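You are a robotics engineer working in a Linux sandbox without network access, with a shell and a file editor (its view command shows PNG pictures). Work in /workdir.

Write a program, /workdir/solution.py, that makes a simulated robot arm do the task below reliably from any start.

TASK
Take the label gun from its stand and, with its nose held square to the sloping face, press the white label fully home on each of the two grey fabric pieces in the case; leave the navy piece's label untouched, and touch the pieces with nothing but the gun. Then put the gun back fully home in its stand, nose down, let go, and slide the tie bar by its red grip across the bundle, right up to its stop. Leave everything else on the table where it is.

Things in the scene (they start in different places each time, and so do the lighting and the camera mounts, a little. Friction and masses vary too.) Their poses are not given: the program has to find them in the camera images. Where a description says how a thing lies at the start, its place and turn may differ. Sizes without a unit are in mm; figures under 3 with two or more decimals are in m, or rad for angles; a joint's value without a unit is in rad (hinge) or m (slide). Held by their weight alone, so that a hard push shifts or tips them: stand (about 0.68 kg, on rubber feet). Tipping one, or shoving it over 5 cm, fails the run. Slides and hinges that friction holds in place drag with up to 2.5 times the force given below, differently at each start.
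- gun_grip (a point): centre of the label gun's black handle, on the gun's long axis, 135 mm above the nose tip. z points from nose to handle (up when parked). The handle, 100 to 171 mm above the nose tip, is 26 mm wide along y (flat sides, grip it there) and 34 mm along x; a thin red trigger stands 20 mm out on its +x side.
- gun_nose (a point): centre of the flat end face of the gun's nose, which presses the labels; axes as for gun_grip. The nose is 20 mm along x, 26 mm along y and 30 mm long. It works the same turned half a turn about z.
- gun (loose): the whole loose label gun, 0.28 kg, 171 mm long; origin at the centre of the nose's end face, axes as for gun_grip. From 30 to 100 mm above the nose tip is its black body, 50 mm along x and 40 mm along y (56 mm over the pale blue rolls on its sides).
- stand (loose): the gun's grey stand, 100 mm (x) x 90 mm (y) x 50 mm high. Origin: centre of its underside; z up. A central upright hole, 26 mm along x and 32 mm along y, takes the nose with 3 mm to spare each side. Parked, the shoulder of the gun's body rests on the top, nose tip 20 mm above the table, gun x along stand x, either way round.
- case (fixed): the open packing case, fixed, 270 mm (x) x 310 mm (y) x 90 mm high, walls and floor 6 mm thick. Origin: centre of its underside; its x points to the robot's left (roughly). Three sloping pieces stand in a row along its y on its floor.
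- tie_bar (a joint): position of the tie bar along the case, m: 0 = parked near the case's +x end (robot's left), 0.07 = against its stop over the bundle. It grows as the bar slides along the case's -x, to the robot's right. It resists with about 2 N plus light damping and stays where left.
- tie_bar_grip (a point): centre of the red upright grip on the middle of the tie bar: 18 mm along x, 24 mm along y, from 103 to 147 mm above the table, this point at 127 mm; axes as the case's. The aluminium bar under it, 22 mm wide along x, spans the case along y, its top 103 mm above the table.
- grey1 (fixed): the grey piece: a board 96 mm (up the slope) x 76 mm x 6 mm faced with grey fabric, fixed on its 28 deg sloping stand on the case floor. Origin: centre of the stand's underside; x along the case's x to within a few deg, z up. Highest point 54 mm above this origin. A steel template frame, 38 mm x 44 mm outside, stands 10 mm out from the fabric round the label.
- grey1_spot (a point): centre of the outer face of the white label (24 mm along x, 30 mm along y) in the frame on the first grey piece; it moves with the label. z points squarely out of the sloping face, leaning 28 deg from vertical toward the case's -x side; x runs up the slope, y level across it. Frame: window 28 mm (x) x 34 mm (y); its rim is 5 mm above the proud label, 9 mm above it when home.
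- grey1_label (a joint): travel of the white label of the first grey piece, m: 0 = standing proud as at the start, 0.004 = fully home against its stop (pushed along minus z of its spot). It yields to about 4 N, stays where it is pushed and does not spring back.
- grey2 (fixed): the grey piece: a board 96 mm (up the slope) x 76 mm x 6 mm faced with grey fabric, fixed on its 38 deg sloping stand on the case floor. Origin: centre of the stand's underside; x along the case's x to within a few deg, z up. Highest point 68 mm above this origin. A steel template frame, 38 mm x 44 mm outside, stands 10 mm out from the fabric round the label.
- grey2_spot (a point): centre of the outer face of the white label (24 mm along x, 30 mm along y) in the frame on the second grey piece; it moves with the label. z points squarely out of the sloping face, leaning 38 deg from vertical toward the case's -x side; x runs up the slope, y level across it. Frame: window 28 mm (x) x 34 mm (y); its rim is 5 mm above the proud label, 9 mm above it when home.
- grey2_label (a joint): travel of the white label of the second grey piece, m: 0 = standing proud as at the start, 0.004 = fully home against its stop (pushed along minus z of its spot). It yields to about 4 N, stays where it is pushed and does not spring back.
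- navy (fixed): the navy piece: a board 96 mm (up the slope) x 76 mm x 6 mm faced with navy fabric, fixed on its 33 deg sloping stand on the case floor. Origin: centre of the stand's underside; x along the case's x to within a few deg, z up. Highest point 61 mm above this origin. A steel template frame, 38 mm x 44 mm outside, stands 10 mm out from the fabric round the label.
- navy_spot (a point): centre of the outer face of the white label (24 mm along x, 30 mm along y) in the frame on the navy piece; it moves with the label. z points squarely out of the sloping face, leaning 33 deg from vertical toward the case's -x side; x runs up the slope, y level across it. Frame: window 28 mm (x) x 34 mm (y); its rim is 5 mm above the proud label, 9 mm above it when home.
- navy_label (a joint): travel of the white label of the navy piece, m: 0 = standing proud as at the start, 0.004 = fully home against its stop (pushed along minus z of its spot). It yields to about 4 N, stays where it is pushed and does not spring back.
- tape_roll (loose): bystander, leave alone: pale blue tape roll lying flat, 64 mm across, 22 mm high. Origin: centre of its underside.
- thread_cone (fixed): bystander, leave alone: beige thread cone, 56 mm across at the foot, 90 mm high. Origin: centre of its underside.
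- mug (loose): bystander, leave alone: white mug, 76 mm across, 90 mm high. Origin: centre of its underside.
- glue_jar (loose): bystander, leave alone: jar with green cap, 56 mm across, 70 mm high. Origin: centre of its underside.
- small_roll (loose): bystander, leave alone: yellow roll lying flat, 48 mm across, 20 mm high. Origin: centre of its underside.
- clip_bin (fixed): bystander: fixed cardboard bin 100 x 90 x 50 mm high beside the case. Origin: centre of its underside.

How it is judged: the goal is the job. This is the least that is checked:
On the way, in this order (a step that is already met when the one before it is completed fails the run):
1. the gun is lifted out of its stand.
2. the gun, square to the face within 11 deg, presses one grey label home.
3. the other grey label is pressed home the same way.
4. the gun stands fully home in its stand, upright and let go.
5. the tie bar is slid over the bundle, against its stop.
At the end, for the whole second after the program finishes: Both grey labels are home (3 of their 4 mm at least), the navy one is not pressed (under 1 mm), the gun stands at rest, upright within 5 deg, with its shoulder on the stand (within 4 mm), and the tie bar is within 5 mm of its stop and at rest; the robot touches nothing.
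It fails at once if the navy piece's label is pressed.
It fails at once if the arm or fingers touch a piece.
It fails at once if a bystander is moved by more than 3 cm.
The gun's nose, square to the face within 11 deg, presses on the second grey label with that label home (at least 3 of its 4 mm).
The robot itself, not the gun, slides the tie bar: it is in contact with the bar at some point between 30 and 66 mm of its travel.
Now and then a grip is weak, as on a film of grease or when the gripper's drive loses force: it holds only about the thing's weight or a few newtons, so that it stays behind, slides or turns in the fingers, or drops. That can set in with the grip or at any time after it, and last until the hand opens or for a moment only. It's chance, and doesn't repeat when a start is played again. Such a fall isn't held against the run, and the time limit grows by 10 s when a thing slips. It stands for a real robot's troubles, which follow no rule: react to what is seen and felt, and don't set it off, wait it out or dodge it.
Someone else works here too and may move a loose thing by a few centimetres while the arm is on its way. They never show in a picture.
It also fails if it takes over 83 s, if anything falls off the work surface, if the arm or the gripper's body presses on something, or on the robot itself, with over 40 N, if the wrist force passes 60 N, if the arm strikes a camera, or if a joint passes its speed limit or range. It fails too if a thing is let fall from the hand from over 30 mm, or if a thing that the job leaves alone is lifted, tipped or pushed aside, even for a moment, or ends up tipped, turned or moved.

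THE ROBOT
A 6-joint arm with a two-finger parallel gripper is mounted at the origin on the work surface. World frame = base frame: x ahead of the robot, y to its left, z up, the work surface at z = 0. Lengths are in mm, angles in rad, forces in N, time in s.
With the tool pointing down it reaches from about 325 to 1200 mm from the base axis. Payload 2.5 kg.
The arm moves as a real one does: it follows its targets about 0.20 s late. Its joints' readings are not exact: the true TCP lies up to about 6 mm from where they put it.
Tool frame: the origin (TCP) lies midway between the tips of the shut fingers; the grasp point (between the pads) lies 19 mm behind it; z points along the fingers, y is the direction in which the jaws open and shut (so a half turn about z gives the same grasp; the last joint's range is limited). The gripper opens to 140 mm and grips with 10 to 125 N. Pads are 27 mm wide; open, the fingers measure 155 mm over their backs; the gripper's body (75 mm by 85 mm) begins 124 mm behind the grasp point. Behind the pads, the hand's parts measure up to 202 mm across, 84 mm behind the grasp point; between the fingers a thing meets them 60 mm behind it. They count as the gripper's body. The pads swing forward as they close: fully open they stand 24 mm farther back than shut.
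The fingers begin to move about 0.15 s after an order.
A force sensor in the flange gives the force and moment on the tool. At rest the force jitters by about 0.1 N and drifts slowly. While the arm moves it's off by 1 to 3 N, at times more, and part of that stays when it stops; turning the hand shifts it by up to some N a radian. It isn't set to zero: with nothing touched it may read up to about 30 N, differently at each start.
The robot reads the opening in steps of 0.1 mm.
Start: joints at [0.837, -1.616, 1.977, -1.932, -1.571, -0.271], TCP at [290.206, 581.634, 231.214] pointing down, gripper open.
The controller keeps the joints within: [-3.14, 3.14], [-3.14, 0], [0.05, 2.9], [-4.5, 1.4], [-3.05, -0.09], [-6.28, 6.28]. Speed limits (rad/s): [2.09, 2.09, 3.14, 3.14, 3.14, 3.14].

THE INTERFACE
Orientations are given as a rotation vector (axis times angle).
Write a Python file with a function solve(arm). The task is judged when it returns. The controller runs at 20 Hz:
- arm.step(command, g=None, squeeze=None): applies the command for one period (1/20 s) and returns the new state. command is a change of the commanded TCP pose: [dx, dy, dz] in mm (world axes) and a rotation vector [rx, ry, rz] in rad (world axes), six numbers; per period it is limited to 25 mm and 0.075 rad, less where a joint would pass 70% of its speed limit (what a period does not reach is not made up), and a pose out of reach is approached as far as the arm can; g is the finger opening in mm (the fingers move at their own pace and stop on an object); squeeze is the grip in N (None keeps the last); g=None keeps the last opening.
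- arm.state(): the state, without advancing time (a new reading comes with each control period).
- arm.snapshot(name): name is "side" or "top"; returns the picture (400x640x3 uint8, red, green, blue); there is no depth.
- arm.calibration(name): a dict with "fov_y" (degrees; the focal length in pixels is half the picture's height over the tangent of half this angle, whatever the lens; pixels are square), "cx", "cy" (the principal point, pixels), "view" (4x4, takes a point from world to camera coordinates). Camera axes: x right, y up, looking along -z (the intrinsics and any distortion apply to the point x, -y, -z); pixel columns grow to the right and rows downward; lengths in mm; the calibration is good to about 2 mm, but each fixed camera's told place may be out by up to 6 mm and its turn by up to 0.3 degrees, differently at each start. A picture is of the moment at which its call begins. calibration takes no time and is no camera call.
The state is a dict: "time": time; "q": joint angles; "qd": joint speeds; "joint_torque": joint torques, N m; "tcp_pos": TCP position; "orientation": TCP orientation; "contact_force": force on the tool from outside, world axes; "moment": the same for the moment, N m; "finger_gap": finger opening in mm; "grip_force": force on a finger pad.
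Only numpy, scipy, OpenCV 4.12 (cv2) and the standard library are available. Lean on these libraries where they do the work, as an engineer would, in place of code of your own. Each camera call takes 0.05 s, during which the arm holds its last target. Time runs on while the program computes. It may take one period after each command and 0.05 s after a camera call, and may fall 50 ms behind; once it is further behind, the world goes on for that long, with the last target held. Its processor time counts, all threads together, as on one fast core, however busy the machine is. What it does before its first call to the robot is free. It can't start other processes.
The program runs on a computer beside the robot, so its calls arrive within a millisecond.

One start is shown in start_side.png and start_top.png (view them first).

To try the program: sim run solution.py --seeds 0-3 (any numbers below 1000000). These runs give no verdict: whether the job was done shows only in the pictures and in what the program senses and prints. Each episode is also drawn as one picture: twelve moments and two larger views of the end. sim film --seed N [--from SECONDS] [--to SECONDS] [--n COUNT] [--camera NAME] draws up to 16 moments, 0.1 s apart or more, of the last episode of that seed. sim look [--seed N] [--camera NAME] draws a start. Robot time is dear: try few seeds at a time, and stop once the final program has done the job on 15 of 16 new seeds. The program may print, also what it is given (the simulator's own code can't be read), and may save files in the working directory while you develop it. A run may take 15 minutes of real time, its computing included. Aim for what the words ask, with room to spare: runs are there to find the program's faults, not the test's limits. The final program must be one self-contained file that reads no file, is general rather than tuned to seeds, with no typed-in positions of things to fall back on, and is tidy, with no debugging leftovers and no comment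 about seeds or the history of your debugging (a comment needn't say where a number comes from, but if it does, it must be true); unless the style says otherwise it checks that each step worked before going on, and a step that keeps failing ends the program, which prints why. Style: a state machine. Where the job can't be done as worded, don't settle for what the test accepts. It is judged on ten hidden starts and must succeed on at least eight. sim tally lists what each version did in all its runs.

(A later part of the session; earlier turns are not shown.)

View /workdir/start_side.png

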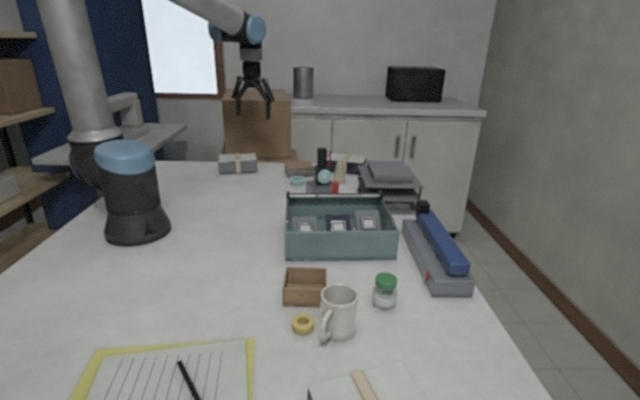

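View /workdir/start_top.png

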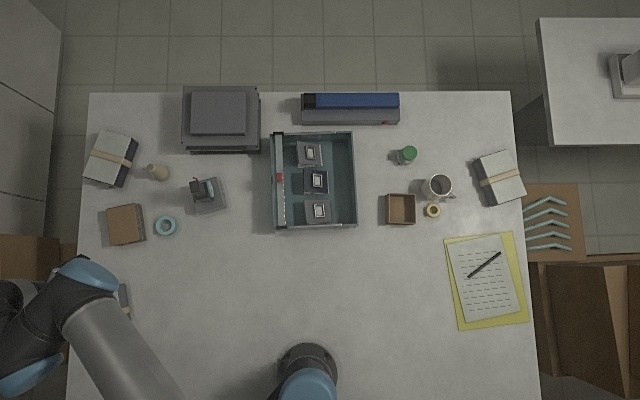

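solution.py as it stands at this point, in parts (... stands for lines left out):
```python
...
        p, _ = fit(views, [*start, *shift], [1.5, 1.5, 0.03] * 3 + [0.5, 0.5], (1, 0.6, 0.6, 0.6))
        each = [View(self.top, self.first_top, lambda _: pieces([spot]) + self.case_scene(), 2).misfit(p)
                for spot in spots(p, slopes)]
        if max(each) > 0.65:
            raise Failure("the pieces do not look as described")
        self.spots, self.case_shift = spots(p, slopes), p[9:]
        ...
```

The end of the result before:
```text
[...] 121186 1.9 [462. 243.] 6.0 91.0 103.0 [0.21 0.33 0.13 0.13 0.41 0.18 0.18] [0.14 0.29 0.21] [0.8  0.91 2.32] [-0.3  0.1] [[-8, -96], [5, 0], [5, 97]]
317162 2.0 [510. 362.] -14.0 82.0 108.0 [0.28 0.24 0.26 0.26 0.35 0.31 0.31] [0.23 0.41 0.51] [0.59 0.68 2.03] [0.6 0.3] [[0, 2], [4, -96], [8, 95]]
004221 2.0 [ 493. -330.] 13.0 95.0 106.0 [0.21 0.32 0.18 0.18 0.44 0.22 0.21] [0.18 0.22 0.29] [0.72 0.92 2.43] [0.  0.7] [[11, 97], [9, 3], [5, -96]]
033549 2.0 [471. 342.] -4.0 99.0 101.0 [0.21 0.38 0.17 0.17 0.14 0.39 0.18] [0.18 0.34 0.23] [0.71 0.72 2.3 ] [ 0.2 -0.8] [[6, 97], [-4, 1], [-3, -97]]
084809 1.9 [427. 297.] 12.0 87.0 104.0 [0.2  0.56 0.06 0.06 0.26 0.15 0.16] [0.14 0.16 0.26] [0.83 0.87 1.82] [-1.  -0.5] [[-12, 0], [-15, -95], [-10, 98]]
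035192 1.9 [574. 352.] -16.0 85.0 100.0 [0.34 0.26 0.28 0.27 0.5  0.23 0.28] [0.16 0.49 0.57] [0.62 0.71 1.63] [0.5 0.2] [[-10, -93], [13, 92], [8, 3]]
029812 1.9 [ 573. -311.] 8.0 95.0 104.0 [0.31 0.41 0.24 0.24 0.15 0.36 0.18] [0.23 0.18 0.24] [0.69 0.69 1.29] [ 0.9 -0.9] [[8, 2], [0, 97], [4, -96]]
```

```bash
cd /workdir; grep -n "max(each)" solution.py; sed -i 's/max(each) > 0.65/max(each) > 0.8/' solution.py; awk 'length>120' solution.py; python3 -m pyflakes solution.py 2>&1 | head; cat solution.py | sed -n 1,560p
```

```bash
cd /workdir; sed -n '561,$p' solution.py
```

```text
552:        if max(each) > 0.65:
"""Press the two grey labels with the label gun, park the gun and close the tie bar.

Things are found by fitting rendered models to the pictures. Poses are 4x4 transforms in the
"scene" frame, the world as the top camera sees it. The side camera and the arm are both a few
millimetres out from that frame, so their errors are measured where they matter: at the stand and
over each label. Contacts are made slowly and judged by the force sensor. Lengths are in mm.
"""
import cv2
import numpy as np
from scipy.spatial.transform import Rotation, Slerp

cv2.setNumThreads(1)

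RATE = 20                            # control periods a second
TURN_SPEED = 1.0                     # rad/s
GREY_SLOPES, NAVY_SLOPE = np.radians([28, 38]), np.radians(33)
RIM_HEIGHT, LABEL_TRAVEL = 5, 4      # above and below the face of a proud label
PARKED_HEIGHT, NOSE_LENGTH = 20, 30
HANDLE_WIDTH = 26
BAR_STOP = 42                        # the tie bar's place along the case's x when at its stop
CARRY_HEIGHT = 175                   # of the nose: clears the tie bar's grip
OPEN_GAP, OPEN_SETBACK = 80, 6       # opening round the handle, and how far back the pads then stand
SQUEEZE = 100
LOOK_HEIGHT = 60                     # of the nose above a label while it is aimed
HOVER_HEIGHT = NOSE_LENGTH + 30      # of the gun above its parked place while it is looked at
PRESS_FORCE = 14                     # a label yields to 10 N at most
STIFFNESS = 17                       # N/mm, of the arm against a hard stop
# Over the case the model fit puts the nose too far down the slope, and sees a gun that sits
# straight in the hand as slightly turned. Both were measured; the first by feeling out the frame.
AIM_BIAS, TURN_BIAS = -3.0, -0.015
# Offsets (x, y) tried in turn when the nose meets the label's frame, or the top of the stand.
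PRESS_TRIES = [(0, 0), (3.5, 0), (-3.5, 0)]
INSERT_TRIES = [(0, 0), (4, 0), (-4, 0), (0, 4), (0, -4), (8, 0), (-8, 0)]


class Failure(Exception):
    """A step of the job can't be done."""


# ---------------------------------------------------------------- geometry

def pose(xyz=(0, 0, 0), yaw=0.0, pitch=0.0):
    """A turn about z, then about the new y, placed at xyz."""
    T = np.eye(4)
    c, s, cp, sp = np.cos(yaw), np.sin(yaw), np.cos(pitch), np.sin(pitch)
    T[:3, :3] = [[c * cp, -s, c * sp], [s * cp, c, s * sp], [-sp, 0, cp]]
    T[:3, 3] = xyz
    return T


def up(height):
    return pose((0, 0, height))


def at_height(T, z):
    return up(z - T[2, 3]) @ T


def apply(T, points):
    return np.asarray(points, float) @ T[:3, :3].T + T[:3, 3]


def yaw_of(T):
    return np.arctan2(-T[0, 1], T[1, 1])


inv = np.linalg.inv
HALF_TURN = pose(yaw=np.pi)
DOWN = np.diag([1.0, -1, -1, 1])
GRASP = up(120) @ DOWN               # the tool in the gun's frame
ROLL = pose((6, 0, 65))              # the centre of the gun's rolls
ROLL_LEVEL = np.array([0, 0, PARKED_HEIGHT + ROLL[2, 3]])


def handy(T, tool):
    """Tool pose on a thing at T that works either way round, the way that suits the wrist."""
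    return max(T @ tool, T @ HALF_TURN @ tool, key=lambda option: option[0, 0] + option[1, 0])


def shifted(gun, change):
    """The gun slid (x, z) and turned in the plane of the pads."""
    return gun @ ROLL @ pose((change[0], 0, change[1]), pitch=change[2]) @ inv(ROLL)


def between_pads(tool, gun):
    """Whether the fingers could be holding a gun at this pose by its handle."""
    x, _, z = apply(inv(gun) @ tool, [(0, 0, -depth) for depth in range(0, 61, 10)]).T
    return z[0] > 88 and np.any((np.abs(x) < 28) & (z < 190))


# ---------------------------------------------------------------- models

def prism(outline, y, paint, T=np.eye(4), shades=None):
    """Faces (corners, normal, paint, shade) of a convex x-z outline drawn out along y.

    Faces of one mesh with the same paint and shade make a patch, which has one colour in a picture."""
    near, far = (apply(T, np.insert(np.array(outline, float), 1, end, axis=1)) for end in y)
    centre = (near.mean(0) + far.mean(0)) / 2
    sides = [np.array([near[i - 1], near[i], far[i], far[i - 1]]) for i in range(len(outline))]
    faces = []
    for k, corners in enumerate([near, far] + sides):
        normal = np.cross(corners[1] - corners[0], corners[2] - corners[1])
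        normal *= np.sign(normal @ (corners[0] - centre)) / np.linalg.norm(normal)
        faces.append((corners, normal, paint, shades[k] if shades else k))
    return faces


def box(x, y, z, paint):
    return prism([(x[0], z[0]), (x[1], z[0]), (x[1], z[1]), (x[0], z[1])], y, paint)


def rounded_box(x, y, z, paint, bevel=3):
    (x0, x1), (z0, z1) = x, z
    outline = [(x0 + bevel, z0), (x1 - bevel, z0), (x1, z0 + bevel), (x1, z1 - bevel),
               (x1 - bevel, z1), (x0 + bevel, z1), (x0, z1 - bevel), (x0, z0 + bevel)]
    return prism(outline, y, paint, shades=[0, 1, 5, 2, 3, 3, 3, 4, 5, 5])


def disc(radius, y, paint):
    angles = np.linspace(0, 2 * np.pi, 16, endpoint=False)
    return prism(radius * np.c_[np.cos(angles), np.sin(angles)], y, paint, ROLL, [0, 1] + [2] * len(angles))


class Mesh:
    def __init__(self, *solids):
        faces = [face for solid in solids for face in solid]
        self.points = np.vstack([face[0] for face in faces])
        self.starts = np.cumsum([0] + [len(face[0]) for face in faces])
        self.normals = np.array([face[1] for face in faces])
        patches = sorted({face[2:] for face in faces})
        self.paints = [paint for paint, _ in patches]
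        self.patch = [patches.index(face[2:]) for face in faces]


GUN = Mesh(box((-10, 10), (-13, 13), (0, 30), "nose"),
           rounded_box((-25, 25), (-20, 20), (30, 100), "body"),
           rounded_box((-17, 17), (-13, 13), (98, 171), "handle"),
           disc(26.3, (-26.7, -20), "roll"), disc(26.3, (20, 26.7), "roll"), disc(11.5, (-27.2, 27.2), "hub"),
           prism([(21.5, 98), (26.5, 98), (37.5, 126), (32.5, 126)], (-2.5, 2.5), "trigger"),
           prism([(32.5, 126), (37.5, 126), (33.5, 159), (28.5, 159)], (-2.5, 2.5), "trigger"))
STAND = Mesh(box((-50, 50), (-45, 45), (0, 50), "stand"), box((-13, 13), (-16, 16), (49, 50.2), "hole"))
CASE = Mesh(box((-129, 129), (-149, 149), (0, 6), "floor"),
            box((129, 135), (-155, 155), (0, 90), "left wall"),
            box((-135, -129), (-155, 155), (0, 90), "right wall"),
            box((-129, 129), (149, 155), (0, 90), "near wall"),
            box((-129, 129), (-155, -149), (0, 90), "far wall"),
            box((-72, 125), (149, 155), (90, 93), "near rail"),
            box((-72, 125), (-155, -149), (90, 93), "far rail"))
TIE_BAR = Mesh(box((-11, 11), (-150, 150), (97, 103), "bar"), box((-9, 9), (-12, 12), (103, 147), "grip"),
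               box((-16, 16), (148, 157), (90, 104), "shoe"), box((-16, 16), (-157, -148), (90, 104), "shoe"))
PIECE = Mesh(box((-48, 48), (-38, 38), (-11, -5), "fabric"), box((-12, 12), (-15, 15), (-5, 0), "label"),
             box((-19, -14), (-22, 22), (-5, 5), "frame"), box((14, 19), (-22, 22), (-5, 5), "frame"),
             box((-14, 14), (-22, -17), (-5, 5), "frame"), box((-14, 14), (17, 22), (-5, 5), "frame"))
PIECE_FOOT = Mesh(box((-43, 43), (-38, 38), (6, 9), "foot"))
FINGER = Mesh(box((-13.5, 13.5), (0, 7.5), (-68, 0), "pad"), box((-7, 7), (7.5, 13), (-68, -35), "pad"))
LINKS = Mesh(prism([(13, -66), (26, -66), (26, -104), (12, -104)], (-13.5, 13.5), "link", pose(yaw=np.pi / 2)),
             prism([(26, -66), (44, -76), (42, -84), (26, -81)], (-10, 10), "link", pose(yaw=np.pi / 2)),
             prism([(32, -80), (44, -76), (51, -104), (40, -104)], (-12, 12), "link", pose(yaw=np.pi / 2)))
PALM = Mesh(box((-25, 25), (-75, 75), (-130, 0), "palm"))

# Rough colours, with the table as white, for the first search.
PAINT = {"body": (0.3, 0.3, 0.3), "handle": (0.3, 0.3, 0.3), "nose": (0.45, 0.45, 0.45),
         "roll": (0.6, 0.8, 0.85), "hub": (0.8, 0.8, 0.8), "trigger": (0.6, 0.2, 0.2),
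         "stand": (0.55, 0.57, 0.6), "hole": (0.3, 0.3, 0.3)}


def fingers(tool, gap):
    return [(FINGER, tool @ turn @ pose((0, gap / 2, 0))) for turn in (np.eye(4), HALF_TURN)]


def hand_with_gun(tool, gun):
    return [(GUN, gun), (LINKS, tool), (LINKS, tool @ HALF_TURN)] + fingers(tool, HANDLE_WIDTH - 1)


def gun_in_stand(gun):
    return [(GUN, gun), (STAND, gun @ up(-PARKED_HEIGHT))]


def case_with_bar(case, bar):
    return [(CASE, case), (TIE_BAR, case @ pose((bar, 0, 0)))]


def label_spot(x, y, yaw, slope):
    return pose((x, y, 14 + 48 * np.sin(slope) + 5 * np.cos(slope)), yaw, -slope)


def pieces(spots):
    feet = [pose((*apply(spot, (0, 0, -5))[:2], 0), yaw_of(spot)) for spot in spots]
    return [(PIECE, spot) for spot in spots] + [(PIECE_FOOT, foot) for foot in feet]


# ---------------------------------------------------------------- model fitting

class Camera:
    def __init__(self, calibration, blur, size=(640, 400)):
        self.view = np.array(calibration["view"], float) * [[1], [-1], [-1], [1]]
        self.focal = size[1] / 2 / np.tan(np.radians(calibration["fov_y"]) / 2)
        self.centre = np.array([calibration["cx"], calibration["cy"]], float)
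        self.position = inv(self.view)[:3, 3]
        self.blur, self.size = blur, np.array(size)

    def project(self, points):
        p = apply(self.view, points)
        return self.focal * p[..., :2] / p[..., 2:] + self.centre

    def on_plane(self, pixels, point, normal=(0, 0, 1)):
        """Where the rays of these pixels meet the plane through the point."""
        xy = (np.asarray(pixels, float) - self.centre) / self.focal
        rays = np.concatenate([xy, np.ones_like(xy[..., :1])], -1) @ self.view[:3, :3]
        return self.position + rays * ((point - self.position) @ normal / (rays @ normal))[..., None]

    def window(self, scene, margin, shift=(0, 0)):
        """The part (u0, v0, u1, v1) of the picture round a list of (mesh, pose)."""
        pixels = np.vstack([self.project(apply(T, mesh.points)) for mesh, T in scene]) + shift
        low = np.clip(pixels.min(0) - margin, 0, self.size - 4).astype(int)
        return (*low, *np.clip(pixels.max(0) + margin + 1, low + 4, self.size).astype(int))

    def render(self, window, scene, shift, fine):
        """The number of the patch (0: none) seen in each sub-pixel of the window."""
        u0, v0, u1, v1 = window
        h, w = (v1 - v0) * fine, (u1 - u0) * fine
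        patches, nearness = np.zeros((h, w), np.uint8), np.zeros((h, w), np.float32)
        centre = (self.centre + shift - (u0, v0) + 0.5) * fine - 0.5
        xs = ((np.arange(w) - centre[0]) / (self.focal * fine)).astype(np.float32)
        ys = ((np.arange(h) - centre[1]) / (self.focal * fine)).astype(np.float32)[:, None]
        first = 1
        for mesh, T in scene:
            M = self.view @ T
            points, normals, starts = apply(M, mesh.points), mesh.normals @ M[:3, :3].T, mesh.starts[:-1]
            pixels = self.focal * fine * points[:, :2] / points[:, 2:] + centre
            offsets = np.sum(normals * points[starts], 1)
            lows = np.clip(np.floor(np.minimum.reduceat(pixels, starts)), 0, (w, h)).astype(int)
            highs = np.clip(np.ceil(np.maximum.reduceat(pixels, starts)) + 1, 0, (w, h)).astype(int)
            for i in np.flatnonzero((offsets < -1) & (highs > lows).all(1)):
                (x0, y0), (x1, y1) = lows[i], highs[i]
                inside = np.zeros((y1 - y0, x1 - x0), np.uint8)
                corners = np.rint((pixels[starts[i]:mesh.starts[i + 1]] - lows[i]) * 16).astype(np.int32)
                cv2.fillConvexPoly(inside, corners, 1, shift=4)
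                a, b, c = (normals[i] / offsets[i]).tolist()
                near = a * xs[x0:x1] + (b * ys[y0:y1] + c)
                wins = inside.view(bool) & (near > nearness[y0:y1, x0:x1])
                np.copyto(nearness[y0:y1, x0:x1], near, where=wins)
                np.copyto(patches[y0:y1, x0:x1], first + mesh.patch[i], where=wins)
            first += len(mesh.paints)
        return patches

    def hidden_by(self, scene, shift=(0, 0), before=None):
        """Mask of the picture that the scene covers; with `before`, only what is nearer than that pose."""
        if before is not None:
            scene = [item for item in scene if (self.view @ item[1])[2, 3] < (self.view @ before)[2, 3]]
        return grown(self.render((0, 0, *self.size), scene, shift, 1) > 0, 2)


def gaussian(image, sigma):
    return cv2.GaussianBlur(image, (0, 0), sigma, borderType=cv2.BORDER_REPLICATE).reshape(image.shape)


def edges(image, scale):
    """Band-pass filter: keeps edges, drops shading."""
    return gaussian(image, scale) - gaussian(image, 2 * scale + 1)


def grown(mask, pixels):
    return cv2.dilate(mask.astype(np.uint8), np.ones((2 * pixels + 1,) * 2, np.uint8)) > 0


def filled(image, known, sigma):
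    """The image smoothly continued from its known pixels into the rest."""
    weight = np.repeat(known[..., None], 3, 2) + np.float32(1e-6)
    return ((gaussian(image * weight, sigma) + 0.01 * gaussian(image * weight, 6))
            / (gaussian(weight, sigma) + 0.01 * gaussian(weight, 6)))


def crop(image, window):
    return image[window[1]:window[3], window[0]:window[2]]


class View:
    """A picture to be explained by `scene(p)`, a list of (mesh, pose) that depends on parameters p.

    Only the surroundings of the first `subject` items count (None: all). `shift` corrects the
    camera's aim in pixels (a pair, or a function of p), `hidden` masks pixels out, and `backdrop`
    is an earlier picture without the subject."""

    FINE = 4

    def __init__(self, camera, image, scene, subject=None, shift=(0, 0), hidden=None, backdrop=None):
        self.camera, self.image, self.scene, self.subject = camera, image, scene, subject
        self.shift = shift if callable(shift) else lambda p: shift
        self.hidden = np.zeros(image.shape[:2], bool) if hidden is None else hidden
        self.backdrop = backdrop

    def prepare(self, p, scale):
        """Choose the pixels to compare and solve for the colour of each patch."""
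        scene = self.scene(p)
        self.scale = scale
        self.window = self.camera.window(scene[:self.subject], 4 + 2 * scale, self.shift(p))
        seen, free = crop(self.image, self.window), ~crop(self.hidden, self.window)
        h, w = free.shape
        count, own = (1 + sum(len(mesh.paints) for mesh, _ in part) for part in (scene, scene[:self.subject]))
        cell = (np.arange(h * self.FINE) // self.FINE * w)[:, None] + np.arange(w * self.FINE) // self.FINE
        cover = np.bincount((cell * count + self.patches(p)).ravel(), minlength=h * w * count)
        cover = cover.reshape(h, w, count).astype(np.float32) / self.FINE ** 2
        self.used = grown(cover[..., 1:own].sum(2) > 0.3, int(1.5 + scale)) & free
        if not self.used.any():
            return False
        clear = ~grown(cover[..., 0] < 0.7, 1) & free
        if self.backdrop is None:
            self.behind = filled(seen, clear, 1.5)
        else:
            backdrop = crop(self.backdrop, self.window) + 5
            self.behind = backdrop * filled(seen / backdrop, clear, 2.5)
        shown = np.flatnonzero(cover.any((0, 1))[1:]) + 1
        soft = gaussian(np.ascontiguousarray(cover[..., shown]), self.camera.blur)
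        rest = seen - gaussian(cover[..., :1] * self.behind, self.camera.blur)
        self.basis, self.target = edges(soft, scale)[self.used], edges(seen, scale)[self.used]
        A = np.vstack([self.basis, 0.2 * soft[self.used]])
        b = np.vstack([edges(rest, scale)[self.used], 0.2 * rest[self.used]])
        colours = np.linalg.solve(A.T @ A + 1e-3 * np.eye(len(shown)), A.T @ b + 1e-3 * seen[self.used].mean(0))
        self.palette = np.zeros((256, 1, 4), np.float32)
        self.palette[0, 0, 3] = 1
        self.palette[shown, 0, :3] = np.clip(colours, 0, 300)
        return True

    def patches(self, p):
        return self.camera.render(self.window, self.scene(p), self.shift(p), self.FINE)

    def predicted(self, p):
        paint = cv2.LUT(cv2.merge([self.patches(p)] * 4), self.palette)
        paint = cv2.resize(paint, self.used.shape[::-1], interpolation=cv2.INTER_AREA)
        return gaussian(paint[..., :3] + paint[..., 3:] * self.behind, self.camera.blur)

    def residual(self, p):
        return edges(self.predicted(p), self.scale)[self.used] - self.target

    def misfit(self, p, scale=0.8):
        """The share of the edges' energy that the scene leaves unexplained."""
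        if not self.prepare(p, scale):
            return 1.0
        return float(np.sum(self.residual(p) ** 2) / np.sum(self.target ** 2))

    def normal_equations(self, p, steps, scale):
        if not self.prepare(p, scale):
            return 0, 0
        r = self.residual(p)
        J = np.stack([(self.residual(p + d) - self.residual(p - d)) / 2 for d in np.diag(steps)], 2)
        size = np.sum(r ** 2, 1)
        noise = np.average(size, weights=np.sqrt(np.sum(J ** 2, (1, 2))) + 1e-6) + 0.1
        root = (noise + size / 5)[:, None] ** -0.5
        # What a change of colours could explain says nothing about the parameters.
        B = self.basis * root
        both = np.dstack([J, r]).reshape(len(r), -1) * root
        both -= B @ np.linalg.solve(B.T @ B + 0.02 / noise * np.eye(B.shape[1]), B.T @ both)
        J, r = np.split(both.reshape(3 * len(r), -1), [-1], axis=1)
        return J.T @ J, J.T @ r[:, 0]


def fit(views, start, steps, scales=(2, 1.5, 1, 0.6, 0.6, 0.6), spread=np.inf):
    """Robust Gauss-Newton fit, coarse to fine. Returns the parameters and the views' mean misfit.

    `steps` move the picture by about half a pixel; `spread` is how far from `start` to expect the result."""
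    start, steps = np.array(start, float), np.array(steps, float)
    prior = 1e-3 + (steps / spread) ** 2
    p = start.copy()
    for scale in scales:
        H, g = np.diag(prior), prior * (p - start) / steps
        for view in views:
            dH, dg = view.normal_equations(p, steps, scale)
            H, g = H + dH, g + dg
        p -= np.clip(np.linalg.solve(H, g), -4, 4) * steps
    return p, np.mean([view.misfit(p) for view in views])


def whitened(image):
    """The picture with the table, which fills most of its lower middle, made white."""
    h, w = image.shape[:2]
    return image / np.median(image[h // 2:h * 7 // 8:4, w // 5:w * 4 // 5:4], (0, 1))


def search(camera, white, scene, reach, shift=(0, 0)):
    """Slide a rough drawing of the scene over a whitened picture: best correlation and its pixel offset."""
    window = camera.window(scene, 3, shift)
    palette = np.float32([(0.8, 0.8, 0.8)] + [PAINT[paint] for mesh, _ in scene for paint in mesh.paints])
    drawing = cv2.resize(palette[camera.render(window, scene, shift, 2)], None, fx=0.5, fy=0.5,
                         interpolation=cv2.INTER_AREA)
    u0, v0 = max(window[0] - reach, 0), max(window[1] - reach, 0)
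    area = white[v0:window[3] + reach, u0:window[2] + reach]
    vivid = np.float32(4 * np.eye(3) - 1)
    scores = cv2.matchTemplate(edges(area @ vivid, 1), edges(drawing @ vivid, 1), cv2.TM_CCOEFF_NORMED)
    _, score, _, (u, v) = cv2.minMaxLoc(scores)
    return score, np.array([u + u0 - window[0], v + v0 - window[1]])


def blobs(mask):
    """(area, centre, pixels) of each blob of a mask."""
    count, labels, stats, centres = cv2.connectedComponentsWithStats(mask.astype(np.uint8))
    return [(stats[i, cv2.CC_STAT_AREA], centres[i], np.argwhere(labels == i)[:, ::-1])
            for i in range(1, count) if stats[i, cv2.CC_STAT_AREA] > 7]


def tealness(white, sigma):
    """High where green and blue are alike and above red: on the case and the gun's rolls."""
    r, g, b = cv2.split(gaussian(white, sigma))
    return (np.minimum(g, b) - r - np.abs(g - b) / 2) / (g + 0.2)


def case_outline(white):
    """Convex outline, in pixels, of the case's teal floor and walls."""
    teal = tealness(white, 1)
    mask = cv2.morphologyEx(np.uint8(teal > 0.4 * np.percentile(teal, 99.3)), cv2.MORPH_OPEN, np.ones((3, 3)))
    parts = [pixels for area, _, pixels in blobs(mask) if area > 450]
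    if not parts:
        raise Failure("the case is not to be seen")
    # The pieces may cut the floor in two.
    middle = max(parts, key=len).mean(0)
    pixels = np.vstack([part for part in parts if np.linalg.norm(part.mean(0) - middle) < 60])
    return cv2.convexHull(np.int32(pixels))[:, 0]


# ---------------------------------------------------------------- perception

class Eyes:
    """Finds things in the pictures, and keeps the places of the fixed ones."""

    def __init__(self, arm):
        self.arm = arm
        self.top, self.side = Camera(arm.calibration("top"), 0.55), Camera(arm.calibration("side"), 1.0)
        self.first_top, self.first_side = self.picture("top", 3), self.picture("side", 3)
        self.case = self.bar = self.spots = self.greys = self.side_backdrop = None
        self.case_shift, self.stand_shift = np.zeros(2), np.zeros(2)   # the side camera's aim error there

    def picture(self, name, count=2):
        return np.mean([self.arm.snapshot(name) for _ in range(count)], 0, dtype=np.float32)

    def case_scene(self):
        return case_with_bar(self.case, self.bar)

    def roll_candidates(self, white, count=10):
        """The most teal spots that are within reach and clear of the case."""
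        teal = tealness(white, 1.5)
        x, y, _ = self.top.on_plane(np.indices(teal.shape).T[..., ::-1], ROLL_LEVEL).T
        teal[(x < 250) | (np.hypot(x, y) > 1000)] = -1
        outline = case_outline(whitened(self.first_top))
        cv2.fillConvexPoly(teal, outline, -1)
        cv2.polylines(teal, [outline], True, -1, 24)
        peaks = []
        for _ in range(count):
            peaks.append(np.array(cv2.minMaxLoc(teal)[3]))
            cv2.circle(teal, peaks[-1].tolist(), 14, -1, -1)
        return peaks

    def find_gun(self, top):
        """Pose of the gun in its stand, or None."""
        white = whitened(top)

        def tried(pixel, yaw):
            x, y, _ = self.top.on_plane(pixel, ROLL_LEVEL)
            score, offset = search(self.top, white, gun_in_stand(pose((x, y, PARKED_HEIGHT), yaw)), 12)
            return score, *self.top.on_plane(pixel + offset, ROLL_LEVEL)[:2], yaw
        rough = [([tried(pixel, yaw) for yaw in np.radians(np.arange(0, 360, 30))], pixel)
                 for pixel in self.roll_candidates(white)]
        guesses = []
        for found, pixel in sorted(rough, key=lambda item: max(item[0]))[-2:]:
            guesses += sorted(found + [tried(pixel, yaw) for yaw in np.radians(np.arange(15, 360, 30))])[-3:]
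        view = View(self.top, top, lambda p: gun_in_stand(pose((*p[:2], PARKED_HEIGHT), p[2])))
        fits = [fit([view], guess[1:], (1.5, 1.5, 0.04), (1.5, 1, 1)) for guess in guesses]
        p, misfit = fit([view], min(fits, key=lambda f: f[1])[0], (1.5, 1.5, 0.04), (0.6,) * 4)
        return pose((*p[:2], PARKED_HEIGHT), p[2]) if misfit < 0.5 else None

    def find_stand(self, top, near):
        """Where a gun would be parked in the empty stand, last seen with a gun at `near`."""
        white, (x, y, _), found = whitened(top), near[:3, 3], []
        for yaw in yaw_of(near) + np.radians(np.arange(-40, 41, 10)):
            score, offset = search(self.top, white, [(STAND, pose((x, y, 0), yaw))], 25)
            face = np.array([x, y, 50])
            found.append((score, *self.top.on_plane(self.top.project(face) + offset, face)[:2], yaw))
        view = View(self.top, top, lambda p: [(STAND, pose((*p[:2], 0), p[2]))])
        p, misfit = fit([view], max(found)[1:], (1.5, 1.5, 0.04))
        return pose((*p[:2], PARKED_HEIGHT), p[2]) if misfit < 0.6 else None

    def find_grip(self, top, near):
        """Top of the tie bar's red grip."""
        level = np.array([0, 0, 143])
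        r, g, b = cv2.split(gaussian(whitened(top), 1.5))
        nearby = np.zeros(r.shape, np.uint8)
        cv2.circle(nearby, self.top.project((*near[:2], level[2])).astype(int).tolist(), 48, 1, -1)
        redness = (2 * r / (g + b + 0.1) - 1) * nearby
        found = blobs(redness > max(0.6 * redness.max(), 0.1))
        if not found:
            raise Failure("the tie bar's red grip is not to be seen")
        return self.top.on_plane(max(found, key=lambda blob: blob[0])[1], level)

    def find_case(self, gun):
        top, side = self.first_top, self.first_side
        outline = self.top.on_plane(case_outline(whitened(top)), np.array([0, 0, 80]))
        centre, _, angle = cv2.minAreaRect(np.float32(outline[:, :2]))
        grip, bar = self.find_grip(top, np.array(centre)), BAR_STOP + 61
        yaws = np.radians((angle - 45) % 90 + 45 + np.arange(-9, 10, 3))
        guesses = [(grip[0] - bar * np.cos(yaw), grip[1] - bar * np.sin(yaw), yaw, bar, 0, 0) for yaw in yaws]

        def scene(p):
            return case_with_bar(pose((*p[:2], 0), p[2]), p[3])
        hidden = self.side.hidden_by(gun_in_stand(gun), before=pose((*centre, 0)))
        views = [View(self.top, top, scene), View(self.side, side, scene, shift=lambda p: p[4:], hidden=hidden)]
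        start = min(guesses, key=lambda guess: views[0].misfit(guess, 1.5))
        p, misfit = fit(views, start, (1.5, 1.5, 0.01, 1.5, 0.5, 0.5))
        if misfit > 0.8:
            raise Failure("the case does not look as described")
        self.case, self.bar, self.case_shift = pose((*p[:2], 0), p[2]), p[3], p[4:]

    def find_labels(self, gun):
        """Find the three labels, which piece is navy, and which grey piece has which slope."""
        xs, ys = np.meshgrid(np.arange(-90.0, 90), np.arange(-150.0, 150))
        grid = apply(self.case, np.dstack([xs, ys, np.full_like(xs, 45)]))
        plan = cv2.remap(whitened(self.first_top), self.top.project(grid).astype(np.float32), None, cv2.INTER_LINEAR)
        # A label is brighter than the fabric on all four sides of it.
        grey = plan.mean(2)
        sides = [np.roll(cv2.blur(grey, (9, 31)), dx, 1) for dx in (-28, 28)]
        sides += [np.roll(cv2.blur(grey, (31, 9)), dy, 0) for dy in (-30, 30)]
        whiteness = np.where(np.abs(xs) < 60, cv2.blur(grey, (19, 27)) - np.max(sides, 0), -1)
        start, naviness = [], []
        for _ in range(3):
            peak = np.unravel_index(whiteness.argmax(), whiteness.shape)
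            whiteness[np.abs(ys - ys[peak]) < 76] = -1
            start += [*grid[peak][:2], yaw_of(self.case)]
            ring = np.maximum(np.abs(xs - xs[peak] - 3), np.abs(ys - ys[peak]))
            r, _, b = np.median(plan[(ring > 25) & (ring < 34)], 0)
            # Navy fabric is dark beside its own label, and blue.
            naviness.append(np.log(np.median(plan[ring < 9]) / r) + 3 * np.log(b / r))
        order = np.argsort(naviness)
        if naviness[order[2]] - naviness[order[1]] < 0.2:
            raise Failure("the navy piece can't be told from the grey ones")

        def spots(p, slopes):
            return [label_spot(*p[3 * k:3 * k + 3], slopes[k]) for k in range(3)]

        def scene(p, slopes):
            return pieces(spots(p, slopes)) + self.case_scene()
        hidden = self.side.hidden_by(gun_in_stand(gun), self.case_shift, before=self.case)
        options = []
        for greys in GREY_SLOPES, GREY_SLOPES[::-1]:
            slopes = np.array([*greys, NAVY_SLOPE])[np.argsort(order)]
            view = View(self.side, self.first_side, lambda _: scene(start, slopes), 3, lambda p: p, hidden)
            shift, misfit = fit([view], self.case_shift, (0.5, 0.5), (1, 0.6, 0.6), spread=0.3)
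            options.append((misfit, slopes, shift))
        _, slopes, shift = min(options, key=lambda option: option[0])
        views = [View(self.top, self.first_top, lambda p: scene(p, slopes), 6),
                 View(self.side, self.first_side, lambda p: scene(p, slopes), 3, lambda p: p[9:], hidden)]
        p, _ = fit(views, [*start, *shift], [1.5, 1.5, 0.03] * 3 + [0.5, 0.5], (1, 0.6, 0.6, 0.6))
        each = [View(self.top, self.first_top, lambda _: pieces([spot]) + self.case_scene(), 2).misfit(p)
                for spot in spots(p, slopes)]
        if max(each) > 0.8:
            raise Failure("the pieces do not look as described")
        self.spots, self.case_shift = spots(p, slopes), p[9:]
        self.greys = [self.spots[k] for k in order[:2]]
        parked = self.side.hidden_by([(GUN, gun)], self.stand_shift).astype(np.uint8)
        self.side_backdrop = np.float32(cv2.inpaint(np.uint8(self.first_side), parked, 3, cv2.INPAINT_TELEA))

    def side_shift(self, side, gun, start, tool=None):
        """The pixel shift that makes the side picture show the parked gun at this pose, and the misfit."""
```

```text
        hidden = self.side.hidden_by(self.case_scene(), self.case_shift, before=gun)
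        if tool is not None:
            hidden |= self.side.hidden_by(fingers(tool, OPEN_GAP) + [(PALM, tool @ up(-60))], start)
        _, offset = search(self.side, whitened(side), [(GUN, gun)], 25, start)
        view = View(self.side, side, lambda _: gun_in_stand(gun), 1, lambda p: p, hidden)
        return min((fit([view], guess, (0.5, 0.5), (1.5, 1, 0.6, 0.6)) for guess in (start, start + offset)),
                   key=lambda f: f[1])

    def hand_error(self, side, tool):
        """How far the open hand is from this pose, across the side camera's line of sight."""
        def scene(p):
            return fingers(pose((p[0], 0, p[1])) @ tool @ up(-OPEN_SETBACK), OPEN_GAP)
        hidden = self.side.hidden_by([(PALM, tool @ up(-70))], self.stand_shift)
        view = View(self.side, side, scene, None, self.stand_shift, hidden, self.first_side)
        p, misfit = fit([view], (0, 0), (1.5, 1.5), (3, 2, 1.5, 1, 0.6), spread=6)
        return np.array([p[0], 0, p[1]]) * (misfit < 0.6)

    def gun_slip(self, side, tool, gun):
        """Slide (x, z) and turn of the held gun from where it should be above the stand; None if it isn't there."""
        hidden = (self.side.hidden_by(self.case_scene(), self.case_shift, before=gun)
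                  | self.side.hidden_by([(PALM, tool @ up(-70))], self.stand_shift))
        view = View(self.side, side, lambda p: hand_with_gun(tool, shifted(gun, p)), 1, self.stand_shift, hidden)
        steps = (1.5, 1.5, 0.03)
        fits = [fit([view], (0, 0, 0), steps)]
        if fits[0][1] > 0.3 or np.abs(fits[0][0] / steps).max() > 2:
            white, roll, found = whitened(side), (gun @ ROLL)[:3, 3], []
            for turn in np.radians(np.arange(-50, 51, 10)):
                score, offset = search(self.side, white, [(GUN, shifted(gun, (0, 0, turn)))], 35, self.stand_shift)
                place = self.side.on_plane(self.side.project(roll) + offset, roll, gun[:3, 1])
                found.append((score, *apply(inv(gun @ ROLL), place)[::2], turn))
            found = [guess for guess in found if between_pads(tool, shifted(gun, guess[1:]))]
            fits += [fit([view], guess[1:], steps) for guess in sorted(found)[-3:]]
        fits = [(misfit, *p) for p, misfit in fits if misfit < 0.5 and between_pads(tool, shifted(gun, p))]
        return np.array(min(fits)[1:]) if fits else None

    def stand_unchanged(self, before, side, gun):
        """Whether two side pictures show the empty stand alike."""
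        stand = gun_in_stand(gun)[1:]
        region = self.side.hidden_by(stand, self.stand_shift)
        region &= ~self.side.hidden_by(self.case_scene(), self.case_shift, before=gun)
        if region.sum() < 50:
            return False
        return np.corrcoef(*(edges(image, 1)[region].ravel() for image in (before, side)))[0, 1] > 0.8

    def aim(self, tool, held):
        """Over the case: the hand's level offset from this pose, and a score that is over 1 if the gun has slipped.

        The gun's height is known better from the stand than the side camera can tell it here."""
        top, side = self.picture("top"), self.picture("side")

        def views(scene, palm_depth, side_shift):
            palm = [(PALM, tool @ up(-palm_depth))]
            return [View(self.top, top, scene, None, (0, 0), self.top.hidden_by(palm), self.first_top),
                    View(self.side, side, scene, None, side_shift, self.side.hidden_by(palm, self.case_shift),
                         self.side_backdrop)]

        def scene(offset, change=(0, 0, 0)):
            hand = pose(offset) @ tool
            return hand_with_gun(hand, shifted(hand @ held, change))
        (x, y, _), misfit = fit(views(lambda p: scene((*p[:2], 0)), 70, lambda p: self.case_shift + (0, p[2])),
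                                (0, 0, 0), (1.5, 1.5, 0.5), (3, 2, 1.5, 1, 0.6, 0.6, 0.6))
        p, _ = fit(views(lambda p: scene(p[:3], p[3:]), 104, self.case_shift), (x, y, 0, 0, 0, 0),
                   (1.5,) * 5 + (0.03,), (2, 1.5, 1, 0.6, 0.6, 0.6), spread=np.array([99, 99, 99, 2, 2, 0.3]))
        up_slope = np.sign((tool @ held)[2, 0])
        slip = np.abs(p[3:] - (0, 0, up_slope * TURN_BIAS))
        return np.array([x, y, 0]), max(misfit / 0.45, *slip / (11, 12, 0.075))

    def bar_place(self, top):
        """The tie bar's place along the case."""
        start = apply(inv(self.case), self.find_grip(top, self.case[:3, 3]))[0]
        view = View(self.top, top, lambda p: case_with_bar(self.case, p[0])[::-1] + pieces(self.spots), 1)
        return fit([view], (start,), (1.5,), (1, 0.6, 0.6))[0][0]


# ---------------------------------------------------------------- motion

class Dropped(Exception):
    """The gun has left the fingers."""


class Robot:
    """Moves the tool in the scene frame; `error` is where the arm's own origin lies in that frame."""

    def __init__(self, arm):
        self.arm, self.state = arm, arm.state()
        self.error = np.zeros(3)
        self.holding = False
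        self.command = self.tool()

    def tool(self):
        T = pose(self.state["tcp_pos"] + self.error)
        T[:3, :3] = Rotation.from_rotvec(self.state["orientation"]).as_matrix()
        return T

    def target(self):
        return pose(self.error) @ self.command

    def step(self, target=None, gap=None, squeeze=None):
        command = self.command if target is None else pose(-self.error) @ target
        turn = Rotation.from_matrix(command[:3, :3] @ self.command[:3, :3].T).as_rotvec()
        self.state = self.arm.step([*(command - self.command)[:3, 3], *turn], g=gap, squeeze=squeeze)
        self.command = command
        if self.holding and self.state["finger_gap"] < HANDLE_WIDTH / 2:
            self.holding = False
            raise Dropped

    def wait(self, periods, **hand):
        for _ in range(periods):
            self.step(**hand)

    def mean(self, key, periods=3):
        readings = []
        for _ in range(periods):
            self.step()
            readings.append(self.state[key])
        return np.mean(readings, 0)

    def settle(self):
        for _ in range(15):
            self.step()
            if np.abs(self.state["qd"]).max() < 0.006:
                break
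        # Whatever the controller cut from a command is lost, so count on from where the arm is.
        if np.linalg.norm((self.tool() - self.target())[:3, 3]) > 3:
            self.command = pose(-self.error) @ self.tool()

    def travel(self, *waypoints, speed=300, gap=None):
        """Move through the waypoints with rounded corners and come to rest."""
        poses = np.array([self.target(), *waypoints])
        if np.allclose(poses, poses[0], atol=1e-3):
            return
        turns = Rotation.from_matrix(poses[:, :3, :3])
        spans = np.maximum(np.linalg.norm(np.diff(poses[:, :3, 3], axis=0), axis=1) / speed,
                           (turns[1:] * turns[:-1].inv()).magnitude() / TURN_SPEED)
        knots = np.r_[0, np.cumsum(spans + 1e-6)]
        ramp = int(np.clip(knots[-1] * RATE + 2, 3, 9))
        times = np.clip(np.arange(2 - ramp, knots[-1] * RATE + ramp) / RATE, 0, knots[-1])
        path = [np.interp(times, knots, poses[:, i, 3]) for i in range(3)] + [times]
        path = np.array([np.convolve(row, np.ones(ramp) / ramp, "valid") for row in path])
        for place, turn in zip(path[:3].T, Slerp(knots, turns)(np.clip(path[3], 0, knots[-1])).as_matrix()):
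            target = pose(place)
            target[:3, :3] = turn
            self.step(target, gap)
        self.settle()

    def push(self, direction, legs, limit):
        """Move along a direction by (distance, speed) legs until the force against it passes the limit.

        Returns the travel and the force at each period, and whether the limit was met; if so the
        tool stays pressed on with about that force."""
        start, zero, trace = self.target(), self.mean("contact_force"), []
        advances = []
        for distance, speed in legs:
            periods = int(np.ceil(distance / speed * RATE))
            advances += [distance / periods] * periods
        for reach in np.cumsum(advances + [0] * 4):   # the last few periods let the arm catch up
            self.step(pose(reach * direction) @ start)
            trace.append(((self.tool() - start)[:3, 3] @ direction, (zero - self.state["contact_force"]) @ direction))
            if trace[-1][1] > limit:
                self.step(pose((trace[-1][0] + limit / STIFFNESS) * direction) @ start)
                return *np.transpose(trace), True
        return *np.transpose(trace), False


def legs_to(distance, speed, early, late):
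    """Legs of a push to a stop expected at this distance: slow from `early` before it to `late` after it."""
    if distance <= early:
        return [(max(distance, 0) + late, 6)]
    return [(distance - early, speed), (early + late, 6)]


# ---------------------------------------------------------------- the job

class Job:
    """The state machine: each state is a method that returns the next one."""

    MOST_VISITS = {"aim": 12, "press": 10, "reach_gun": 8, "insert": 8, "hover": 10}

    def __init__(self, arm):
        self.robot, self.eyes = Robot(arm), Eyes(arm)
        self.home = self.robot.tool()
        self.park = None                 # the gun's pose when in its stand
        self.held = None                 # the gun in the tool's frame
        self.stand_error = np.zeros(3)   # the arm's error at the stand
        self.case_error = None           # and over the case
        self.sighted = False             # the gun has been seen over the case since it was gripped
        self.slip_limit = 1.0            # raised if the look over the case gives a false alarm
        self.rest_reading = np.zeros(3)  # what the look at the stand reads for a gun that has not slipped
        self.suspect = False             # the gun may hang differently from what `held` says
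        self.empty_stand = None          # side picture taken just after the gun was lifted out
        self.labels = []                 # spots still to be pressed
        self.misses = 0                  # presses or insertions in a row that met an edge

    def run(self):
        state, visits = self.survey, {}
        while state:
            name = state.__name__
            visits[name] = visits.get(name, 0) + 1
            if visits[name] > self.MOST_VISITS.get(name, 5):
                raise Failure(f"step '{name}' keeps failing")
            try:
                state = state()
            except Dropped:
                state = self.because("the gun fell from the fingers", self.gun_lost)

    def report(self, text):
        print(f"{self.robot.state['time']:.1f} s: {text}")

    def because(self, reason, state):
        self.report(reason)
        return state

    def holding_at(self, gun):
        """The tool pose that puts the held gun here."""
        return gun @ inv(self.held)

    def gun(self):
        return self.robot.tool() @ self.held

    def raised(self):
        """The tool lifted straight up, if need be, to where it can cross the table."""
        tool = self.robot.target()
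        lowest = (tool @ self.held if self.robot.holding else tool @ up(55))[2, 3]
        return up(max(CARRY_HEIGHT - lowest, 0)) @ tool

    def clear_view(self):
        """Swing the arm out past the stand and take a top picture."""
        start = self.raised()
        bearing = np.arctan2(self.park[1, 3], self.park[0, 3])
        aside = pose(yaw=bearing + np.copysign(0.65, bearing)) @ pose((600, 0, 0))
        self.robot.travel(start, pose((*(aside - start)[:2, 3], 0)) @ start)
        return self.eyes.picture("top")

    def note_parked_gun(self, top, side):
        self.park = self.eyes.find_gun(top)
        if self.park is None:
            raise Failure("the gun is not to be seen standing in its stand")
        if self.eyes.case is None:
            self.eyes.find_case(self.park)
        self.eyes.stand_shift, _ = self.eyes.side_shift(side, self.park, self.eyes.case_shift)

    # ---- taking the gun

    def survey(self):
        self.note_parked_gun(self.eyes.first_top, self.eyes.first_side)
        self.eyes.find_labels(self.park)
        self.labels = sorted(self.eyes.greys, key=lambda spot: -spot[0, 3])
        return self.reach_gun

    def look_for_gun(self):
        self.note_parked_gun(self.clear_view(), self.eyes.picture("side"))
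        return self.reach_gun if self.labels else self.slide_bar

    def gun_in_place(self, side):
        shift, misfit = self.eyes.side_shift(side, self.park, self.eyes.stand_shift, self.robot.tool())
        return misfit < 0.6 and np.all(np.abs(shift - self.eyes.stand_shift) < (2.5, 0.9))

    def reach_gun(self):
        robot = self.robot
        robot.error = self.stand_error.copy()
        grasp = handy(self.park, GRASP)
        robot.travel(self.raised(), up(95) @ grasp, gap=OPEN_GAP)
        side = self.eyes.picture("side")
        if not self.gun_in_place(side):
            return self.because("the gun has been moved", self.look_for_gun)
        robot.error += self.eyes.hand_error(side, robot.tool())
        return self.straddle

    def straddle(self):
        self.robot.travel(handy(self.park, GRASP), speed=130)
        if not self.gun_in_place(self.eyes.picture("side")):
            return self.because("the gun has been moved", self.look_for_gun)
        return self.grip

    def grip(self):
        """Close slowly, centre the hand on the handle once a finger touches it, then squeeze."""
        robot = self.robot
        grasp = robot.target()
        zero = robot.mean("moment")
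        for gap in np.arange(HANDLE_WIDTH + 34, HANDLE_WIDTH - 4, -1.3):
            robot.step(gap=gap, squeeze=10)
            moment = (robot.state["moment"] - zero) @ grasp[:3, 0]
            if abs(moment) > 0.08:
                touch = robot.state["finger_gap"]
                robot.step(gap=touch + 2)
                robot.error += np.sign(moment) * max(touch - HANDLE_WIDTH, 0) / 2 * grasp[:3, 1]
                robot.travel(grasp, speed=40)
                break
        for gap in np.arange(robot.state["finger_gap"], HANDLE_WIDTH - 6, -3):
            robot.step(gap=gap)
        robot.wait(2)
        robot.wait(5, gap=0, squeeze=SQUEEZE)
        if abs(robot.state["finger_gap"] - HANDLE_WIDTH) > 4:
            robot.wait(8, gap=OPEN_GAP)
            return self.because("the fingers missed the handle", self.look_for_gun)
        self.stand_error, self.held, robot.holding = robot.error.copy(), inv(grasp) @ self.park, True
        return self.lift

    def read_slip(self, side):
        change = self.eyes.gun_slip(side, self.robot.tool(), self.gun())
        if change is None:
            raise Failure("the gun is not to be seen in the hand")
        return change

    def note_slip(self, change):
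        """Correct `held` if the change is more than the look's own scatter; True if it is."""
        if np.all(np.abs(change) < (1.2, 2, 0.02)):
            return False
        self.held = shifted(self.held, change)
        return True

    def lift(self):
        self.robot.travel(self.holding_at(up(HOVER_HEIGHT) @ self.park), speed=100)
        side = self.eyes.picture("side")
        change = self.read_slip(side)
        self.misses, self.suspect, self.sighted = 0, False, False
        # Lifting can't push the gun up into the hand, so an upward reading is the look's own offset.
        if abs(change[0]) < 4 and change[1] > -4 and abs(change[2]) < 0.08:
            self.rest_reading, self.empty_stand = change, side
            return self.carry_to_case
        self.empty_stand = None
        self.note_slip(change - self.rest_reading)
        if self.gun()[2, 3] < PARKED_HEIGHT + NOSE_LENGTH - 3:
            return self.because("the gun stayed behind in its stand", self.seat)
        return self.because("the gun slid in the fingers", self.hover)

    # ---- pressing the labels

    def over_label(self, height, aside=(0, 0)):
        return handy(self.labels[0] @ pose((aside[0] + AIM_BIAS, aside[1], height)), inv(self.held))

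    def carry_to_case(self):
        approach = (CARRY_HEIGHT - self.labels[0][2, 3]) / self.labels[0][2, 2]
        self.robot.travel(self.raised(), self.over_label(approach), self.over_label(LOOK_HEIGHT))
        return self.aim

    def sight(self, tolerance):
        """Correct the arm's error from a look at the held gun; False if the gun has slipped."""
        offset, slip = self.eyes.aim(self.robot.tool(), self.held)
        # A slip shows along the slope. After a miss, smaller signs of one are believed.
        along_slope = abs(offset @ self.eyes.case[:3, 0])
        if max(slip, along_slope / tolerance) > self.slip_limit * (0.6 if self.misses else 1):
            return False
        self.robot.error += offset
        self.case_error, self.sighted = self.robot.error.copy(), True
        return True

    def take_anew(self, reason):
        """Put the gun back in its stand, which straightens it, to take it with a fresh grip."""
        self.suspect = True
        return self.because(reason, self.carry_to_stand)

    def aim(self):
        if not self.sight(4 if self.sighted else 15):
            return self.take_anew("the gun has slipped in the fingers")
        return self.press

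    def press(self):
        """Push square to the face. A label gives way before its stop; the frame's rim is hard at once, and higher."""
        robot, spot, start = self.robot, self.labels[0], RIM_HEIGHT + 11
        aside = PRESS_TRIES[self.misses]
        robot.travel(self.over_label(start, aside), speed=100)
        legs = legs_to(start + LABEL_TRAVEL, 15, LABEL_TRAVEL + RIM_HEIGHT + 2, 5)
        travel, force, stopped = robot.push(-spot[:3, 2], legs, PRESS_FORCE)
        depth, give = travel[-1] - start, travel[-1] - travel[force < 2].max(initial=0)
        on_rim = stopped and give < LABEL_TRAVEL - 1.5 and depth < (LABEL_TRAVEL - RIM_HEIGHT) / 2
        if stopped and not on_rim and give < LABEL_TRAVEL - 0.4:
            # The label is either stiff or was pressed before: a harder push tells which.
            more, _, stopped = robot.push(-spot[:3, 2], [(LABEL_TRAVEL + 2, 4)], 7)
            depth, give = depth + more[-1], give + more[-1]
        home = stopped and not on_rim and depth > LABEL_TRAVEL - 2.5 and give < LABEL_TRAVEL + RIM_HEIGHT - 1.5
        if home:
            robot.wait(6)
            self.report(f"the label gave {max(give, 0):.1f} mm and met its stop")
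        elif on_rim:
            robot.error[2] += np.clip(depth + RIM_HEIGHT, -6, 6) / spot[2, 2]
        self.misses = self.misses + 1 if on_rim else 0
        if on_rim and 1 < self.misses < len(PRESS_TRIES):
            robot.travel(robot.target() @ up(-10), speed=60)
            return self.because("the nose met the frame again", self.press)
        robot.travel(robot.target() @ up(-15), self.over_label(LOOK_HEIGHT), speed=130)
        if self.misses == len(PRESS_TRIES):
            return self.take_anew("the nose does not find the frame's window")
        if on_rim:
            return self.because("the nose met the frame", self.aim)
        return self.check_press if home else self.take_anew("the gun gave way in the fingers")

    def check_press(self):
        """The stop that was felt was the label's only if the gun has kept its place in the hand."""
        if not self.sight(3):
            return self.take_anew("the gun slipped while pressing")
        self.labels.pop(0)
        if not self.labels:
            return self.carry_to_stand
        self.robot.travel(self.over_label(LOOK_HEIGHT), speed=200)
        return self.aim

    # ---- parking the gun

    def carry_to_stand(self):
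        robot = self.robot
        slack = 40 if self.suspect else 0
        robot.error, self.misses = self.stand_error.copy(), 0
        tool = robot.target()
        back = tool @ up(max(CARRY_HEIGHT + slack - self.gun()[2, 3], 0) / tool[2, 2])
        robot.travel(back, self.holding_at(at_height(self.park, CARRY_HEIGHT + slack)),
                     self.holding_at(up(HOVER_HEIGHT + slack) @ self.park))
        if self.suspect:
            change = self.read_slip(self.eyes.picture("side")) - self.rest_reading
            if np.all(np.abs(change) < (2, 3, 0.035)):
                self.slip_limit *= 1.4
            self.note_slip(change)
        return self.hover

    def hover(self):
        """Hold the gun upright over the hole and see that gun and stand are where they should be."""
        self.robot.travel(self.holding_at(up(HOVER_HEIGHT) @ self.park), speed=130)
        side = self.eyes.picture("side")
        change = self.read_slip(side) - self.rest_reading
        if self.note_slip(change) and np.any(np.abs(change) > (6, 10, 0.07)):
            return self.because("the gun has moved in the fingers", self.hover)
        if self.empty_stand is None:
            self.empty_stand = side
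        elif not self.eyes.stand_unchanged(self.empty_stand, side, self.park):
            return self.because("the stand seems to have been moved", self.look_for_stand)
        return self.insert

    def look_for_stand(self):
        park = self.eyes.find_stand(self.clear_view(), self.park)
        if park is None:
            raise Failure("the stand is not to be seen")
        self.park, self.empty_stand, self.misses = park, None, 0
        self.robot.travel(self.holding_at(at_height(park, CARRY_HEIGHT)))
        return self.hover

    def insert(self):
        robot = self.robot
        aside = INSERT_TRIES[self.misses % len(INSERT_TRIES)]
        robot.travel(self.holding_at(self.park @ pose((*aside, NOSE_LENGTH + 5))), speed=80)
        _, _, blocked = robot.push(np.array([0, 0, -1]), [(11, 9)], 2.5)
        if not blocked:
            return self.seat
        self.misses += 1
        robot.travel(up(6) @ robot.target(), speed=60)
        return self.because("the nose met the top of the stand", self.hover)

    def seat(self):
        """Lower the gun until its shoulder rests on the stand, and look before letting go."""
        robot = self.robot
        height = self.gun()[2, 3] - PARKED_HEIGHT
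        robot.push(np.array([0, 0, -1]), legs_to(height, 18, 5, 5), 4)
        robot.settle()
        self.note_slip(self.read_slip(self.eyes.picture("side")))
        if self.gun()[2, 3] > PARKED_HEIGHT + NOSE_LENGTH / 2:
            robot.travel(up(25) @ robot.target(), speed=60)
            return self.because("the gun did not go down into the stand", self.look_for_stand)
        return self.release

    def release(self):
        robot = self.robot
        robot.holding = False
        for gap in np.linspace(HANDLE_WIDTH, OPEN_GAP, 8):
            robot.step(gap=gap)
        robot.wait(3)
        if self.labels:
            return self.straddle
        robot.travel(robot.target() @ up(-95), speed=200)
        return self.slide_bar if self.gun_in_place(self.eyes.picture("side")) else self.look_for_gun

    def gun_lost(self):
        """The job can go on only if the gun stayed in its stand or fell back into it."""
        self.robot.wait(10, gap=OPEN_GAP)
        if self.labels and self.gun_in_place(self.eyes.picture("side")):
            return self.reach_gun
        return self.look_for_gun

    # ---- the tie bar

    def slide_bar(self):
        """Take the red grip with the jaws along the slide and move it until it meets its stop."""
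        robot, eyes = self.robot, self.eyes
        robot.error = self.case_error.copy()
        grasp = handy(eyes.case @ pose((eyes.bar - 2, 0, 118), np.pi / 2), DOWN)
        robot.travel(self.raised(), at_height(grasp, self.raised()[2, 3]), up(50) @ grasp, gap=55)
        robot.travel(grasp, speed=100)
        for gap in np.arange(40, 8, -3):
            robot.step(gap=gap, squeeze=20)
        robot.wait(3)
        closed = False
        if 14 < robot.state["finger_gap"] < 22:
            way = eyes.bar - 2 - BAR_STOP
            travel, _, stopped = robot.push(-eyes.case[:3, 0], legs_to(way, 45, 9, 9), 12)
            closed = stopped and abs(travel[-1] - way) < 7
            self.report(f"the tie bar slid {travel[-1]:.0f} mm of an expected {way:.0f} mm")
            robot.wait(3)
            robot.travel(robot.tool())
        robot.wait(6, gap=55)
        robot.travel(self.raised())
        return self.finish if closed else self.look_at_bar

    def look_at_bar(self):
        tool = self.robot.target()
        self.robot.travel(pose((*(self.home - tool)[:2, 3], 0)) @ tool)
        self.eyes.bar = self.eyes.bar_place(self.eyes.picture("top"))
        if self.eyes.bar > BAR_STOP + 4:
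            return self.because("the tie bar is short of its stop", self.slide_bar)
        return self.finish

    def finish(self):
        self.report("done: both grey labels pressed, gun parked, tie bar at its stop")


def solve(arm):
    try:
        Job(arm).run()
    except Failure as failure:
        print(f"gave up: {failure}")
```

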